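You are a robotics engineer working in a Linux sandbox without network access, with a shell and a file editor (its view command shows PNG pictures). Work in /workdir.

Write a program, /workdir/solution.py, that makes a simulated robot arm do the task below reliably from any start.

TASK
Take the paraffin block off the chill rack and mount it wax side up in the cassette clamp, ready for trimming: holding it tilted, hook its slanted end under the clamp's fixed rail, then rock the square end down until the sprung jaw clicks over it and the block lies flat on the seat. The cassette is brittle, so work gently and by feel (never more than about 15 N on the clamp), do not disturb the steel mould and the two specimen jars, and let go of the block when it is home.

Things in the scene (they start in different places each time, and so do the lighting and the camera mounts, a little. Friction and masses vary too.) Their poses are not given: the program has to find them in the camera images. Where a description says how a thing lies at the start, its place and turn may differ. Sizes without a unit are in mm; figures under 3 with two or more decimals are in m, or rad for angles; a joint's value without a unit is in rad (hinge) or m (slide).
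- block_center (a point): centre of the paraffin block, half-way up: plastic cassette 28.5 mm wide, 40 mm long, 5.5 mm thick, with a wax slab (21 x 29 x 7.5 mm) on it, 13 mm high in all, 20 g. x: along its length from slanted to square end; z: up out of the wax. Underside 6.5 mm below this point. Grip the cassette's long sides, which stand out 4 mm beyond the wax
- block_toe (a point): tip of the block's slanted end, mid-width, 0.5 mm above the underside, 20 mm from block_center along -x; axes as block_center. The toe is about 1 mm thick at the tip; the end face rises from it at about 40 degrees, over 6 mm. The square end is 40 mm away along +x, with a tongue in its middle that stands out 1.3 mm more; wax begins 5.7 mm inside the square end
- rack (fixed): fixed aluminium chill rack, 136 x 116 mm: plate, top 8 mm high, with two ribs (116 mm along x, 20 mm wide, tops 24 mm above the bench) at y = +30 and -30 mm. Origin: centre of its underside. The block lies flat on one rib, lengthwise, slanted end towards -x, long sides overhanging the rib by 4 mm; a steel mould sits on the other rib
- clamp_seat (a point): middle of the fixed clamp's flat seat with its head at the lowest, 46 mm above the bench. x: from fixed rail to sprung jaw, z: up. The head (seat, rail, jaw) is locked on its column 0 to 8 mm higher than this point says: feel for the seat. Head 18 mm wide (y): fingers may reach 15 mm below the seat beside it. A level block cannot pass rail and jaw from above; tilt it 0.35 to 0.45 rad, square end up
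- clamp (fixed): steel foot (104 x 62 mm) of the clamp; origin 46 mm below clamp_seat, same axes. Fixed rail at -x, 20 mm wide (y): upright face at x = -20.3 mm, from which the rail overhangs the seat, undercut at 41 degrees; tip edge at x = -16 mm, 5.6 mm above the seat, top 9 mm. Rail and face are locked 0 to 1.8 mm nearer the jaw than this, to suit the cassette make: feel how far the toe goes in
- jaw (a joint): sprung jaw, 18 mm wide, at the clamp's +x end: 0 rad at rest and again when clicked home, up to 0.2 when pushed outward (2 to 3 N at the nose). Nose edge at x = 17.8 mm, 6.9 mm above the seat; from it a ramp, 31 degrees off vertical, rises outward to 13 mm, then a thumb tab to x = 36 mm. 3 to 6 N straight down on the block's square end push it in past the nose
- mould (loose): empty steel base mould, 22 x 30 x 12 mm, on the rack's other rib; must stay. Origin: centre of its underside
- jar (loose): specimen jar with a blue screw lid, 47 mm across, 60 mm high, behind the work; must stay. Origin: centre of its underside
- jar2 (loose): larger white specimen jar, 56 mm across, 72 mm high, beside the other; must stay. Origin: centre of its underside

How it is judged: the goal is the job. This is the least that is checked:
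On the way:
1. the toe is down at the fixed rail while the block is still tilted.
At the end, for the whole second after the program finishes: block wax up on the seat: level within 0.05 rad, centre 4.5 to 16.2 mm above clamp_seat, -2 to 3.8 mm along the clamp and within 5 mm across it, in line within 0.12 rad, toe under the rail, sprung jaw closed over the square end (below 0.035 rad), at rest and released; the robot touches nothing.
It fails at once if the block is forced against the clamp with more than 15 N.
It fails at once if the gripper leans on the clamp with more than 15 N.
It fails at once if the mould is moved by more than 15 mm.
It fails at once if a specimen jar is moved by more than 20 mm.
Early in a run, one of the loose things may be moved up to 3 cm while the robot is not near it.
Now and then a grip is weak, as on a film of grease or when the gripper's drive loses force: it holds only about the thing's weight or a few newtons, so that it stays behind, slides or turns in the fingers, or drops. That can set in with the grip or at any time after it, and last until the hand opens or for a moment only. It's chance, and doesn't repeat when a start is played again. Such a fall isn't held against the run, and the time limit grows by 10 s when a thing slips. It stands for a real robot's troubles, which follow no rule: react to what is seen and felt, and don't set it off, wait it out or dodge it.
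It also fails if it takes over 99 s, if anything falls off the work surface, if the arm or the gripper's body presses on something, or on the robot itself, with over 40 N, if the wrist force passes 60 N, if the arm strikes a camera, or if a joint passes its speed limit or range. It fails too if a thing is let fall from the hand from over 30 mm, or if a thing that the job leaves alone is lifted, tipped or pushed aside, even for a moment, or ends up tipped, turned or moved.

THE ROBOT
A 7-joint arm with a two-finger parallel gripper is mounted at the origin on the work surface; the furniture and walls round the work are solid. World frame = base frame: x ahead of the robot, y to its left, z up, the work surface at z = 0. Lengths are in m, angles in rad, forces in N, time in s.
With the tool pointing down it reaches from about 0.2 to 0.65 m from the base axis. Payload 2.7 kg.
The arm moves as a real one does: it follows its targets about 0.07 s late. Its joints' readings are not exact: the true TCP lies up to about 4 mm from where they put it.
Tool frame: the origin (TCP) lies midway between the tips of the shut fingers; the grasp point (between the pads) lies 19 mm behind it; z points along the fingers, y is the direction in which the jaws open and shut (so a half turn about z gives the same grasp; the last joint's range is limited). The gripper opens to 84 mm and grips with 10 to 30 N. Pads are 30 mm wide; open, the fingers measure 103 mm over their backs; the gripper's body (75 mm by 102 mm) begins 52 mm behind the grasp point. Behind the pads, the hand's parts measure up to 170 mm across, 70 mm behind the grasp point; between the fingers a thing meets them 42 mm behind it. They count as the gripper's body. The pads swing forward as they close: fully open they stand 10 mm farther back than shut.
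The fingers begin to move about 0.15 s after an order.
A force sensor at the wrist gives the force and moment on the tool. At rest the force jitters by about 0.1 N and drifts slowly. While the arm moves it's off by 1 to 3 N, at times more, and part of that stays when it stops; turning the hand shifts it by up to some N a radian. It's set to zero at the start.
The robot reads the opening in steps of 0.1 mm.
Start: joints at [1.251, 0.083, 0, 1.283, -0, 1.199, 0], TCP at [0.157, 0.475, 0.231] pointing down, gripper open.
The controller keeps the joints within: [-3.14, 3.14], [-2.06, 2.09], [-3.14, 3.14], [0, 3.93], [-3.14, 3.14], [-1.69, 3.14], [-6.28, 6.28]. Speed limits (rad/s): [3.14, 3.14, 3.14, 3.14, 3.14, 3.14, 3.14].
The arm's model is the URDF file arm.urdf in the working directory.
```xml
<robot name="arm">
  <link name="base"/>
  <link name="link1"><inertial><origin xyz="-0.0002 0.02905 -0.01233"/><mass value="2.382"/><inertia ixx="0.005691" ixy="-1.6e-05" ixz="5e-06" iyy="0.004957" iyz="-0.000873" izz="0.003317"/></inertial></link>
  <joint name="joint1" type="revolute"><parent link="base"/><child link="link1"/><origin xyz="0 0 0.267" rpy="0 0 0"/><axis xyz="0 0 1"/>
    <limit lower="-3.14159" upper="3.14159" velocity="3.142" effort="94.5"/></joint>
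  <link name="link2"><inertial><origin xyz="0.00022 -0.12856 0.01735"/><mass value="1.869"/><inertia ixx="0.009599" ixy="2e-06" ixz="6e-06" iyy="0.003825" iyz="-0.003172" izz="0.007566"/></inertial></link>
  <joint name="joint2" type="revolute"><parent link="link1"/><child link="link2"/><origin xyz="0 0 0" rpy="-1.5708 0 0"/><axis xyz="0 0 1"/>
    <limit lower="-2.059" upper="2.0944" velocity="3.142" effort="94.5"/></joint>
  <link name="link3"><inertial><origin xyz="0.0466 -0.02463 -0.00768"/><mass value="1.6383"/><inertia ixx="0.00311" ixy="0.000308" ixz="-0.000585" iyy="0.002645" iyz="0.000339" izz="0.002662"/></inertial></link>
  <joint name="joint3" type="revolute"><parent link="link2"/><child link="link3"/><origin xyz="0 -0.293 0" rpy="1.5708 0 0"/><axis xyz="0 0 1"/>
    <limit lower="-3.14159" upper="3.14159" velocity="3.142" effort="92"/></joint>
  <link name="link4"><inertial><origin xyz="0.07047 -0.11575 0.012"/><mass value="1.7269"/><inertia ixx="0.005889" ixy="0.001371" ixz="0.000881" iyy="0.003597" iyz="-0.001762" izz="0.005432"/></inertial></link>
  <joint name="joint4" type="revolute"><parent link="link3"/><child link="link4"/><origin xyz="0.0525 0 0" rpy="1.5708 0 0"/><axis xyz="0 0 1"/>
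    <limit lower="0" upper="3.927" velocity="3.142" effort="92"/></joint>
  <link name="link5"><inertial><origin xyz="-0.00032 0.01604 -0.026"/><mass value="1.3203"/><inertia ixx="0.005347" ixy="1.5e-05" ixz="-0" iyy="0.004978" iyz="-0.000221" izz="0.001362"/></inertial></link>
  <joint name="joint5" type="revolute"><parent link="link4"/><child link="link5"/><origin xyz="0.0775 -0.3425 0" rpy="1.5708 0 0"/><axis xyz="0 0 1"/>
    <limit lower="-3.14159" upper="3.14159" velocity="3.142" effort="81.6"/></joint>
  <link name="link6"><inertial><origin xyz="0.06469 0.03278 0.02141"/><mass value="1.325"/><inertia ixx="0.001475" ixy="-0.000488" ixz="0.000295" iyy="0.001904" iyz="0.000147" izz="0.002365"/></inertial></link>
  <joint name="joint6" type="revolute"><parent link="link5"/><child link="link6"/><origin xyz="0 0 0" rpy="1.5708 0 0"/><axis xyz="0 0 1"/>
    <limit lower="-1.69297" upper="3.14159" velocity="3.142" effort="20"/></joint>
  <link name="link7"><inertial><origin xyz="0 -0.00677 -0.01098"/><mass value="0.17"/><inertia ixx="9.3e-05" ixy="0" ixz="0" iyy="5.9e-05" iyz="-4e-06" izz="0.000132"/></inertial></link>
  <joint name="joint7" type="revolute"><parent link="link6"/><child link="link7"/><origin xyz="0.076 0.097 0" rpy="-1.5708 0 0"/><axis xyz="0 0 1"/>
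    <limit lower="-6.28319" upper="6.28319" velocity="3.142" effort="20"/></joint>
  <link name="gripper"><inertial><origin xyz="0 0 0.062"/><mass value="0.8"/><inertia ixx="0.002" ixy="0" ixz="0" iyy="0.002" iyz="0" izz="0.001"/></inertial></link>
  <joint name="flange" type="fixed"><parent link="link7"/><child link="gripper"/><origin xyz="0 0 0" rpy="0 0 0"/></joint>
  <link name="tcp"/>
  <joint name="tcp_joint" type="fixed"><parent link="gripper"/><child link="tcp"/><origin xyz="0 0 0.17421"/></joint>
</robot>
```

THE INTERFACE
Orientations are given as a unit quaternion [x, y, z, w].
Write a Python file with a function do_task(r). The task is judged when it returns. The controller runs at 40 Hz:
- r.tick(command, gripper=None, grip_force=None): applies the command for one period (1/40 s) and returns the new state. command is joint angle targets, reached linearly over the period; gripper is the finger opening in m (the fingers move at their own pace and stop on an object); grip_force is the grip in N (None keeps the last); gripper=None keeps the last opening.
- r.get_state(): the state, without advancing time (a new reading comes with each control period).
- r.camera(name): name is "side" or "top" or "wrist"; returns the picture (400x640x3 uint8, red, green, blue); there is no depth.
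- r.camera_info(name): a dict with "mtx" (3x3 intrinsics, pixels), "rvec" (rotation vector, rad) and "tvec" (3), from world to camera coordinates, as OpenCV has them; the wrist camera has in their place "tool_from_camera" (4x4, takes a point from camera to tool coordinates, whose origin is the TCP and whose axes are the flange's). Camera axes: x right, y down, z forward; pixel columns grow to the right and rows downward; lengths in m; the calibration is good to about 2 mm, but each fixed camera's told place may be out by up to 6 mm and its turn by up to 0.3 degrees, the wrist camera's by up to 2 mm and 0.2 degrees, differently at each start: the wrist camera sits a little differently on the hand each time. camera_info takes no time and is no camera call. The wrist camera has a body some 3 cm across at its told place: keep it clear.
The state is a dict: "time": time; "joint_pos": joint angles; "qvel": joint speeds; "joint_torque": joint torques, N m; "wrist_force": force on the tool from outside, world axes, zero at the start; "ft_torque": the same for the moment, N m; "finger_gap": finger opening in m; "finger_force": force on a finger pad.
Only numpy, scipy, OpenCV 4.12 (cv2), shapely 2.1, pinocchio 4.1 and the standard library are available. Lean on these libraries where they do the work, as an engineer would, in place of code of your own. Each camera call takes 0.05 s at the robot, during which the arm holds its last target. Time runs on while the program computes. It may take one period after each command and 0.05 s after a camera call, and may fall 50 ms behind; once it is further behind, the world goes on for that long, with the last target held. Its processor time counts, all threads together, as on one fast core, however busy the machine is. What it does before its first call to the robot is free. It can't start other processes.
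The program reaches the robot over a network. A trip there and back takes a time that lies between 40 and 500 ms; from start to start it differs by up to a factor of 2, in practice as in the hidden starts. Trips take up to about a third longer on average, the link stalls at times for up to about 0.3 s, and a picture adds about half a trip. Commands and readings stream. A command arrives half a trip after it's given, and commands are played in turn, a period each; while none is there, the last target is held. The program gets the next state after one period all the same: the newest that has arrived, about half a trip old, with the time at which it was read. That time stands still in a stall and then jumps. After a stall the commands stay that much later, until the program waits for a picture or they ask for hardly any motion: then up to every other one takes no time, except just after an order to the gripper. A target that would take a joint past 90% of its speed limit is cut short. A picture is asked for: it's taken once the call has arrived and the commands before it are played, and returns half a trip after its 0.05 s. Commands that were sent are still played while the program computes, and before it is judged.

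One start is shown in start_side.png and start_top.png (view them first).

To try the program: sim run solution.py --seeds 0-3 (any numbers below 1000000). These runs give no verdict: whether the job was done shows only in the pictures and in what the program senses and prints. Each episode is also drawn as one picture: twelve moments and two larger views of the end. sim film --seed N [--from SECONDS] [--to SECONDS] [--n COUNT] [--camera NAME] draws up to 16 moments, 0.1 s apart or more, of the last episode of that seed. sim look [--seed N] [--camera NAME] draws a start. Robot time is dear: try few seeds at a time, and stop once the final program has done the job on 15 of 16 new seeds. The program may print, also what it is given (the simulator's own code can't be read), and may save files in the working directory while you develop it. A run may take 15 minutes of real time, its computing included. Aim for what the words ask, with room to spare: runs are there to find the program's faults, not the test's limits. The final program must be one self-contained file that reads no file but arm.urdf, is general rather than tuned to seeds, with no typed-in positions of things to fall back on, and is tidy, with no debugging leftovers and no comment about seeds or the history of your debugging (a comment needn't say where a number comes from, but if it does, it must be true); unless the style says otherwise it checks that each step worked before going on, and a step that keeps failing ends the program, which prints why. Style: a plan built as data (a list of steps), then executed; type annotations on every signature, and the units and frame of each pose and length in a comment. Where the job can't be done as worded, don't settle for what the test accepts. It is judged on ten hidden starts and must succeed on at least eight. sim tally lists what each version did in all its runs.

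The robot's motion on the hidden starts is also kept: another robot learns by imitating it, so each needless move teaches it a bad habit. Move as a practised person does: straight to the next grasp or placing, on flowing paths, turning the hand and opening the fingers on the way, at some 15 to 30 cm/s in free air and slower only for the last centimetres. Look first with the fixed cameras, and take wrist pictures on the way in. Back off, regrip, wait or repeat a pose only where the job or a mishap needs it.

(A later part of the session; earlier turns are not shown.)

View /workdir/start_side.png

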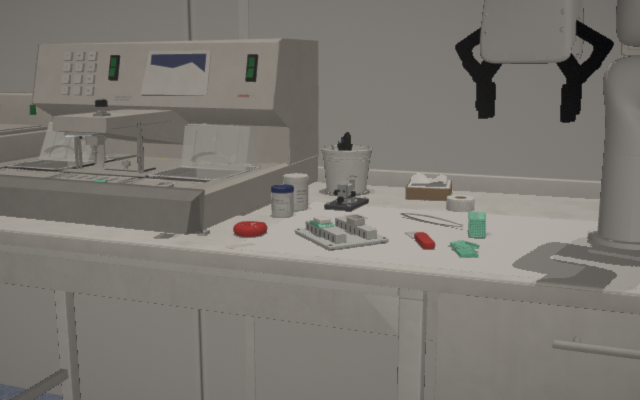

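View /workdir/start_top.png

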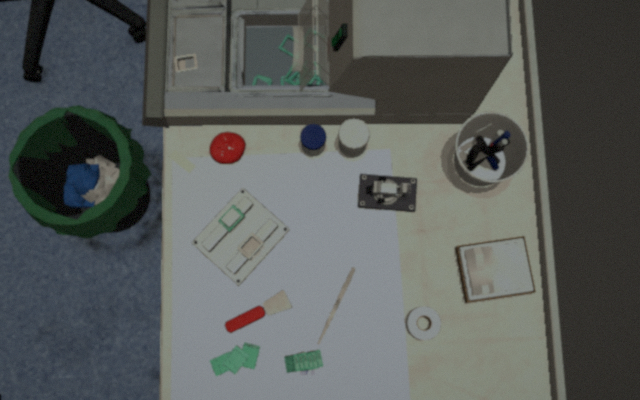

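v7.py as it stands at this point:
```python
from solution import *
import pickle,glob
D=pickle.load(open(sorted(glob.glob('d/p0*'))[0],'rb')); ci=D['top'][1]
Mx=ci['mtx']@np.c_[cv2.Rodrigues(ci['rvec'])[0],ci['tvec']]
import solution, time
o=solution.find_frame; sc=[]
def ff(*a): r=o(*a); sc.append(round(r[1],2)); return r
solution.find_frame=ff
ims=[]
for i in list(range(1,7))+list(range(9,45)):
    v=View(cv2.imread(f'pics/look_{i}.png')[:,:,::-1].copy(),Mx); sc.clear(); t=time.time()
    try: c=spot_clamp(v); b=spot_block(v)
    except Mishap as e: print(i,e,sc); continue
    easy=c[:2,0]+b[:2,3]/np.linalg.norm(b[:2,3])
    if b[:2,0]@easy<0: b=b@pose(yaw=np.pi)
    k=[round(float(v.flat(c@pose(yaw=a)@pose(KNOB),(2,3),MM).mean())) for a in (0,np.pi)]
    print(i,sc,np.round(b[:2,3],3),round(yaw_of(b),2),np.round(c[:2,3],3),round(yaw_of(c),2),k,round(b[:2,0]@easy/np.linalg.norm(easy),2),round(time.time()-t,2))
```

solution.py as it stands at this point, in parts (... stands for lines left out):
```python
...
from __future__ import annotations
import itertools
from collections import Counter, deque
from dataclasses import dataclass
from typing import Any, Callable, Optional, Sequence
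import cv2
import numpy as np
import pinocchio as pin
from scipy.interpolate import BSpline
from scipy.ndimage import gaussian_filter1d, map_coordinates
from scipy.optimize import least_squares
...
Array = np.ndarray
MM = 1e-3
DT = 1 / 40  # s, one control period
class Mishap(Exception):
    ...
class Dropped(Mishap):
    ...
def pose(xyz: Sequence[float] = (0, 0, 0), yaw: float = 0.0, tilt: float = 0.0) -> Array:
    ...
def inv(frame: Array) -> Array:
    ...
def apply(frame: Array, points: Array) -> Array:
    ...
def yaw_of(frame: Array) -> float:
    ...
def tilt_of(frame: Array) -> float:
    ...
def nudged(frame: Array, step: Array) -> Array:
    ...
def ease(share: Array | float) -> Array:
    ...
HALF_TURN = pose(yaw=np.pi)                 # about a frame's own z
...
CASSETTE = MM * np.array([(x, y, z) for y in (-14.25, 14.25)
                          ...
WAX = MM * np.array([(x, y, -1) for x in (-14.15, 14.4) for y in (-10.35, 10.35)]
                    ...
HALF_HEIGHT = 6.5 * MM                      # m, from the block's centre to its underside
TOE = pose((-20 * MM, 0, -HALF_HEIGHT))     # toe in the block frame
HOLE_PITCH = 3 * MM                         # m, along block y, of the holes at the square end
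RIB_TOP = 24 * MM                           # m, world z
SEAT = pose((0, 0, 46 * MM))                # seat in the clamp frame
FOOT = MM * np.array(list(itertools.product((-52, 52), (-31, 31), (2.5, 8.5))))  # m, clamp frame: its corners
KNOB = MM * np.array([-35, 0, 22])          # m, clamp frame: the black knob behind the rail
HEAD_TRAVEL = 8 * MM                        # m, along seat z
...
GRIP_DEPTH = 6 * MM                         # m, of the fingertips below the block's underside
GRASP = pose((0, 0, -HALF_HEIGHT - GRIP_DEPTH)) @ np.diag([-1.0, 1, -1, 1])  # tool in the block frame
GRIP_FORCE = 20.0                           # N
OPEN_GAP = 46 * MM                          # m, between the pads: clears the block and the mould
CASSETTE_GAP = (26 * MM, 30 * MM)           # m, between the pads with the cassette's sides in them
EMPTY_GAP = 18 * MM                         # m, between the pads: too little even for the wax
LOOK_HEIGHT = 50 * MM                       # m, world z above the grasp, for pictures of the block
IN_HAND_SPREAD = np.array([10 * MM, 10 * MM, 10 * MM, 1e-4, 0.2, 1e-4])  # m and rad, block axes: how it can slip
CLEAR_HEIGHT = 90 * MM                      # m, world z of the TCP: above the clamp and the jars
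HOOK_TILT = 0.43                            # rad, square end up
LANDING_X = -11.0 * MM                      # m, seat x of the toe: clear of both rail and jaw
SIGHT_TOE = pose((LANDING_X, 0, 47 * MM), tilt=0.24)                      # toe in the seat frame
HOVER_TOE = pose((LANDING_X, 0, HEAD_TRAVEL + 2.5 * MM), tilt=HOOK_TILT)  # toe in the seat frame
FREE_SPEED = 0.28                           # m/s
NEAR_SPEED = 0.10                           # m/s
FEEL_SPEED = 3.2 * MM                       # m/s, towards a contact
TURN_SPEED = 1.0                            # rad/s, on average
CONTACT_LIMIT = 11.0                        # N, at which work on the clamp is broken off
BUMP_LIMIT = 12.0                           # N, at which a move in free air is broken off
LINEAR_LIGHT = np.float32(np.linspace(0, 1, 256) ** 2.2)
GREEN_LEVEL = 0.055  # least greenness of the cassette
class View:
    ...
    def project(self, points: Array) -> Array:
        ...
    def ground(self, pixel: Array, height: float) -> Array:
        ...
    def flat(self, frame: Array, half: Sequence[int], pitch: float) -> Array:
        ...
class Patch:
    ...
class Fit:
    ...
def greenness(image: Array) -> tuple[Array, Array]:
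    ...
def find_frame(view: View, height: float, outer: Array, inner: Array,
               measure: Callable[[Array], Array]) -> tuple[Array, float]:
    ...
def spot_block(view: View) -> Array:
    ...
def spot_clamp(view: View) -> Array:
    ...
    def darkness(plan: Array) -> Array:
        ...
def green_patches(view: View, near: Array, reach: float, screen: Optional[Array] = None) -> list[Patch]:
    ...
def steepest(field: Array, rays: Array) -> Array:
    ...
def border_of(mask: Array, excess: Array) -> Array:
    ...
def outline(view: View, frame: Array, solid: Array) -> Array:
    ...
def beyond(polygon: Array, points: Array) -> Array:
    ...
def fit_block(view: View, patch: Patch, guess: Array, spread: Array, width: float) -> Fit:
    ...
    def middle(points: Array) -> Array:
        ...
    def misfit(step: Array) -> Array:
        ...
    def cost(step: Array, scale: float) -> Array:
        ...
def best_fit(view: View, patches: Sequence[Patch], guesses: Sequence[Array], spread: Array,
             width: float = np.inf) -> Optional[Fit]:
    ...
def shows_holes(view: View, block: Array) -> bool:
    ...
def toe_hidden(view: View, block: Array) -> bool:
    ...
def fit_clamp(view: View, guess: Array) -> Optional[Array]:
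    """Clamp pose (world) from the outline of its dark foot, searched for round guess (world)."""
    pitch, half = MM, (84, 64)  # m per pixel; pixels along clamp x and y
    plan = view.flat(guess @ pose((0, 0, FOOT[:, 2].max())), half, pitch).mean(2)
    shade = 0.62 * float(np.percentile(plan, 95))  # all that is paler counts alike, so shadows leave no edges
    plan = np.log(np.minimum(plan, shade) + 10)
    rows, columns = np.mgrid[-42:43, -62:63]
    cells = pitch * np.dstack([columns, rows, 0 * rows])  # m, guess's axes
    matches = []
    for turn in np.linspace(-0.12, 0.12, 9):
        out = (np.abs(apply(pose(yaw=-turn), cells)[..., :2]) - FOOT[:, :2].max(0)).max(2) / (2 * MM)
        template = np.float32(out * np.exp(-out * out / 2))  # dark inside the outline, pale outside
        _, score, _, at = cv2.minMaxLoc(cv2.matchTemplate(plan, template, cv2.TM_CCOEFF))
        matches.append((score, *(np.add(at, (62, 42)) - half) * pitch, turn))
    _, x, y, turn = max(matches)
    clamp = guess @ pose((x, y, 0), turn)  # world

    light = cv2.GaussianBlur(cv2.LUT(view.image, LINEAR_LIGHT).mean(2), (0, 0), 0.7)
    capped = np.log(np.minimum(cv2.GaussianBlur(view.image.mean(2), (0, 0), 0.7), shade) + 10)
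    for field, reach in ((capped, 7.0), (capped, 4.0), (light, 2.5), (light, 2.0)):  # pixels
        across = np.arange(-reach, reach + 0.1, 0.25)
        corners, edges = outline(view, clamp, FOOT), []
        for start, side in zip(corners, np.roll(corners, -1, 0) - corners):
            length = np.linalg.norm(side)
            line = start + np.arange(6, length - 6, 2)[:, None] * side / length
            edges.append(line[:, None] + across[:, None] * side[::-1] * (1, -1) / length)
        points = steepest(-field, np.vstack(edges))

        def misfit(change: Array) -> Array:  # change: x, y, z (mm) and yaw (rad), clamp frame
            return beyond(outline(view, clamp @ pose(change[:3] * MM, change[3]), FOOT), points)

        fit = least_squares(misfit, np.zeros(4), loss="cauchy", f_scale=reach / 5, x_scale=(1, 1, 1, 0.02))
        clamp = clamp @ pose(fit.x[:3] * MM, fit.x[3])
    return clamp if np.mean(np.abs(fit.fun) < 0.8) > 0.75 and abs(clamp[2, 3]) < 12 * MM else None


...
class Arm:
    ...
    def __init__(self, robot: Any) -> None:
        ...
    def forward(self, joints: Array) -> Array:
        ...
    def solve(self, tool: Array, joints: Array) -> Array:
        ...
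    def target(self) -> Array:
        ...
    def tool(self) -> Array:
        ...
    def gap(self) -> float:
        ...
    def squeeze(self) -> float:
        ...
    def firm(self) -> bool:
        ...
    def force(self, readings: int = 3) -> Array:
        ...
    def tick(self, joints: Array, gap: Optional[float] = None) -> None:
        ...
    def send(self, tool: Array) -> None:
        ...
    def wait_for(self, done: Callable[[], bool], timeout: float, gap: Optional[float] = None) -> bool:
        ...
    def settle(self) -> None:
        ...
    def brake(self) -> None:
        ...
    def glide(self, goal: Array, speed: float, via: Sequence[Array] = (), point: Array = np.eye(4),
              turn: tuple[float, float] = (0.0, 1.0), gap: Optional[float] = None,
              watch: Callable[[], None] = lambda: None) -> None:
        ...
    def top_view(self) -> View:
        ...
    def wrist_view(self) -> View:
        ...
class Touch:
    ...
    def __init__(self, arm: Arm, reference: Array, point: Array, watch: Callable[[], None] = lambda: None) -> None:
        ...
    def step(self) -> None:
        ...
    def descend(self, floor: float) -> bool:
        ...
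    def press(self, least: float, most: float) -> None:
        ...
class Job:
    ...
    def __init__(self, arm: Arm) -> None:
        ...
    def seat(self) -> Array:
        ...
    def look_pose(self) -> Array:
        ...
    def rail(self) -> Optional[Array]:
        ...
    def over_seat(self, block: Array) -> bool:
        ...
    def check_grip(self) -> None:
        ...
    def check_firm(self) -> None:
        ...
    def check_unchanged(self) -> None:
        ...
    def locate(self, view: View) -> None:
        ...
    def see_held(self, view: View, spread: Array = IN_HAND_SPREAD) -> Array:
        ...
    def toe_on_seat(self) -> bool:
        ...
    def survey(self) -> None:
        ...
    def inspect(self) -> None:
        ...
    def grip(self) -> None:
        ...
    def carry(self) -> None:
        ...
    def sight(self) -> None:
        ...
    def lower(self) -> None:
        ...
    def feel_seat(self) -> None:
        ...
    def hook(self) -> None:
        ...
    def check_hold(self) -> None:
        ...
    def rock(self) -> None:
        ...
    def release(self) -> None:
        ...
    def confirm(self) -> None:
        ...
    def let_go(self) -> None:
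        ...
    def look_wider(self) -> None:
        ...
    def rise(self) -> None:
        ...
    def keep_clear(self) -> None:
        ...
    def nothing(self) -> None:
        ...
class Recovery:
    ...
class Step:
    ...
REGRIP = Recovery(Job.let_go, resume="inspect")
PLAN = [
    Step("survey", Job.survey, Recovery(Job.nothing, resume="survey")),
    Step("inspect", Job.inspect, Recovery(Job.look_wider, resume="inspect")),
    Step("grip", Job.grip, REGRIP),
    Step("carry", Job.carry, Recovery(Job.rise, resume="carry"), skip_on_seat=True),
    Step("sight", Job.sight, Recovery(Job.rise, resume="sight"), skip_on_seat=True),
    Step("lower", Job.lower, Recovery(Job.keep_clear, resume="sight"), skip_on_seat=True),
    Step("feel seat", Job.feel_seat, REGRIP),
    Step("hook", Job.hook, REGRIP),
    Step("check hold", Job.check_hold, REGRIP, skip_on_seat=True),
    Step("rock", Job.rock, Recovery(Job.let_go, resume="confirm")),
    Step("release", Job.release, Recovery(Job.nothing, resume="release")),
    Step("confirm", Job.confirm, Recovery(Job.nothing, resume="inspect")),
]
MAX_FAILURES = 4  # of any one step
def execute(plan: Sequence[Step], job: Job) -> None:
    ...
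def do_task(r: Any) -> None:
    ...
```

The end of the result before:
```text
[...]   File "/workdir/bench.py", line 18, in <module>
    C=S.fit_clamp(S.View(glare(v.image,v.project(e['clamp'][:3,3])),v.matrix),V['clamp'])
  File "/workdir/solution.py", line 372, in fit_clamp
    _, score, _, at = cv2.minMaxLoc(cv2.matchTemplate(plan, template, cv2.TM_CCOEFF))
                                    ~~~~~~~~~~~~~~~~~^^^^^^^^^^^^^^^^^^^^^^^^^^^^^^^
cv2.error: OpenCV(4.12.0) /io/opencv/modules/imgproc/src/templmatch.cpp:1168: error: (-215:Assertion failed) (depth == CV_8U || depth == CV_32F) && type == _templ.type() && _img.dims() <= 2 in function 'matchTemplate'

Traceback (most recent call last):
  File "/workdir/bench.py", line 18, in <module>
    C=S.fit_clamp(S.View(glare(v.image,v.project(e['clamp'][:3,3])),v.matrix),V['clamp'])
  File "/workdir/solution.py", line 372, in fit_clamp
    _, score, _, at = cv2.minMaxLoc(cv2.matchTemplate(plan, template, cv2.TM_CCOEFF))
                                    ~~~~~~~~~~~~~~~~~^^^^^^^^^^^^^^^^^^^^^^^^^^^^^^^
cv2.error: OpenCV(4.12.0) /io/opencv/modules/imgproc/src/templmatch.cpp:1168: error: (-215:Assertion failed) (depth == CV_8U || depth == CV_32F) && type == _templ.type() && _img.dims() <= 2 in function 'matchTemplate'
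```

```bash
cd /workdir; sed -i 's/half, pitch).mean(2)$/half, pitch).mean(2, np.float32)/' solution.py; grep -n "mean(2, np" solution.py
export OMP_NUM_THREADS=1; python3 bench.py solution 0 >o1 & python3 bench.py solution .35 >o2 & python3 bench.py solution .6 >o4 & python3 v7.py > o3 & wait; cat o1 o2 o4; awk '{print $2,$3}' o3 | sort | head -2;  awk '{print $3}' o3 | sort | head -3; grep -c . o3; awk '{print $1,$4,$5,$6,$7}' o3 | head -8
```

```text
363:    plan = view.flat(guess @ pose((0, 0, FOOT[:, 2].max())), half, pitch).mean(2, np.float32)
21 2 sight 0 False
21 3 inspect 0.52 False
21 4 inspect 0.61 False
21 5 sight 0.0 False
21 6 sight 0.0 False
21 7 sight 0.0 False
22 3 sight 0 False
22 4 sight 0 False
33 2 inspect 0.62 False
33 3 inspect 0.65 False
33 4 inspect 0.64 False
33 5 inspect 0.64 False
35 1 rack 0.77 (array([-210.41,  -76.62,  -14.27]), 0.0, False)
35 2 sight 0.73 (array([-0.5 , -0.91,  1.06]), 0.23, False)
35 3 check hold 0.53 False
35 4 inspect 0.0 False
35 5 inspect 0.0 False
35 6 inspect 0.0 False
35 7 confirm 0.81 (array([-2.08, -0.26, 10.15]), 0.12, True)
== solution 0
rack 35 mean [ 0.03  0.01 -0.05  0.    0.92] sd [0.05 0.02 0.1  0.  ] max [0.15 0.06 0.23 0.  ] minq 0.8 FAIL []
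clamp 105 mean [ 0.  0. -0.  0.  1.] sd [0. 0. 0. 0.] max [0. 0. 0. 0.] minq 1.0 FAIL []
sight 38 mean [ 0.44  0.05 -0.49  0.47  0.92] sd [0.37 0.04 0.42 0.52] max [1.08 0.13 1.16 2.08] minq 0.78 FAIL [(19, 3, 0)]
confirm 33 mean [ 0.02  0.01 -0.11  1.02  0.9 ] sd [0.33 0.02 0.18 3.72] max [ 1.18  0.1   0.61 16.61] minq 0.83 FAIL [(0, 3, 'flip'), (2, 3, 'flip'), (12, 7, 0.57), (25, 4, 'flip'), (26, 4, 0.47)]
inspect 34 mean [ 0.    0.01 -0.2   1.32  0.85] sd [0.34 0.04 0.36 5.85] max [ 1.18  0.15  1.64 18.27] minq 0.69 FAIL [(10, 10, 'flip'), (14, 10, 'flip'), (15, 2, 'flip')]
check hold 15 mean [ 0.43  0.05 -0.46  0.43  0.87] sd [0.5  0.05 0.55 0.97] max [1.22 0.14 1.45 2.63] minq 0.77 FAIL [(15, 6, 0.0), (16, 3, 0.54), (22, 7, 0.0), (24, 3, 0.0)]
== solution .35
rack 35 mean [ 0.02  0.   -0.01  0.    0.92] sd [0.1  0.03 0.18 0.  ] max [0.25 0.06 0.45 0.  ] minq 0.83 FAIL []
clamp 104 mean [-0. -0.  0.  0.  1.] sd [0.01 0.   0.02 0.  ] max [0.05 0.01 0.06 0.  ] minq 1.0 FAIL [24]
sight 37 mean [ 0.43  0.05 -0.46  0.57  0.92] sd [0.39 0.04 0.43 0.61] max [1.09 0.13 1.16 1.61] minq 0.78 FAIL [(19, 3, 0), (26, 2, 0.58)]
confirm 31 mean [ 0.01  0.   -0.03  1.29  0.89] sd [0.28 0.03 0.23 3.5 ] max [ 1.27  0.1   0.6  15.79] minq 0.66 FAIL [(0, 3, 'flip'), (2, 3, 'flip'), (9, 3, 'flip'), (22, 8, 'flip'), (25, 4, 'flip'), (26, 4, 0.57), (28, 4, 'flip')]
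inspect 35 mean [-0.    0.02 -0.23  1.51  0.85] sd [0.32 0.06 0.37 4.85] max [ 1.17  0.27  1.57 14.89] minq 0.69 FAIL [(10, 10, 'flip'), (15, 2, 'flip')]
check hold 15 mean [ 0.34  0.04 -0.43  0.75  0.85] sd [0.46 0.05 0.52 1.42] max [1.31 0.14 1.42 4.43] minq 0.73 FAIL [(15, 6, 0.0), (16, 3, 0.0), (22, 7, 0.0), (24, 3, 0.0)]
== solution .6
rack 35 mean [-0.   -0.    0.01  0.    0.92] sd [0.13 0.03 0.22 0.  ] max [0.38 0.11 0.64 0.  ] minq 0.82 FAIL []
clamp 103 mean [ 0.11 -0.01 -0.01  0.    1.  ] sd [1.82 0.09 0.08 0.  ] max [12.2   0.78  0.46  0.  ] minq 1.0 FAIL [7, 24]
sight 38 mean [ 0.4   0.04 -0.43  0.56  0.92] sd [0.39 0.05 0.44 0.6 ] max [1.07 0.13 1.15 1.73] minq 0.78 FAIL [(19, 3, 0)]
confirm 30 mean [-0.06 -0.01  0.05  2.01  0.89] sd [0.33 0.04 0.41 5.24] max [ 1.25  0.1   1.87 20.42] minq 0.69 FAIL [(0, 3, 'flip'), (2, 3, 'flip'), (9, 3, 'flip'), (18, 5, 'flip'), (20, 6, 'flip'), (22, 8, 'flip'), (25, 4, 'flip'), (28, 4, 'flip')]
inspect 35 mean [-0.04  0.03 -0.16  0.79  0.85] sd [0.35 0.12 0.45 5.32] max [ 1.27  0.67  1.79 14.86] minq 0.69 FAIL [(10, 10, 'flip'), (15, 2, 'flip')]
check hold 15 mean [ 0.39  0.04 -0.45  0.45  0.87] sd [0.46 0.06 0.53 0.99] max [1.26 0.15 1.45 2.03] minq 0.77 FAIL [(15, 6, 0.0), (16, 3, 0.35), (22, 7, 0.0), (24, 3, 0.0)]
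[0.73, 0.94]
[0.74, 0.78]
0.78]
0.81]
0.83]
42
1 [0.444 0.128] -1.57 [
2 [0.548 0.162] -0.52 [
3 [0.49 0.176] -1.4 [
4 [0.542 0.192] -1.4 [
5 [0.456 0.212] -0.35 [
6 [0.492 0.124] -1.31 [
9 [0.522 0.09 ] -0.44
10 [0.488 0.088] -1.66 [
```

```bash
cd /workdir; cat > v19.py <<'E'
from solution import *
import pickle,sys
B={(e['n'],e['k']):e for e in pickle.load(open('bench.pkl','rb'))}; out=[]
for key in eval(sys.argv[1]):
    e=B[key]; V=e['V']; v=View(V['image'],V['matrix']); b=e['truth'] if e['truth'] is not None else V['tool']@V['held'] if V['step'] in('sight','check hold') else V['block']
    P=green_patches(v,b[:3,3],.06); x0,y0=np.maximum(v.project(b[:3,3]).astype(int)-50,0); K=3
    im=cv2.resize(v.image[y0:y0+100,x0:x0+100,::-1],None,fx=K,fy=K,interpolation=cv2.INTER_CUBIC); cv2.putText(im,str(key),(3,15),0,.5,(0,0,255))
    g=greenness(v.image)[1][y0:y0+100,x0:x0+100]; gm=cv2.cvtColor(cv2.resize(np.uint8(np.clip(g*900,0,255)),None,fx=K,fy=K,interpolation=0),8)
    if P:
        for q in np.int32((P[0].border-(x0,y0)+.5)*K): cv2.circle(gm,tuple(map(int,q)),1,(0,0,255),-1)
    out.append(np.vstack([im,gm]))
while len(out)%6: out.append(out[0]*0)
cv2.imwrite('m.png',np.vstack([np.hstack(out[i:i+6]) for i in range(0,len(out),6)]))
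E
python3 v19.py "[(19,3),(0,3),(2,3),(12,7),(26,4),(15,2),(15,6),(22,7),(24,3),(35,3),(35,4),(35,7)]"
```

View /workdir/m.png

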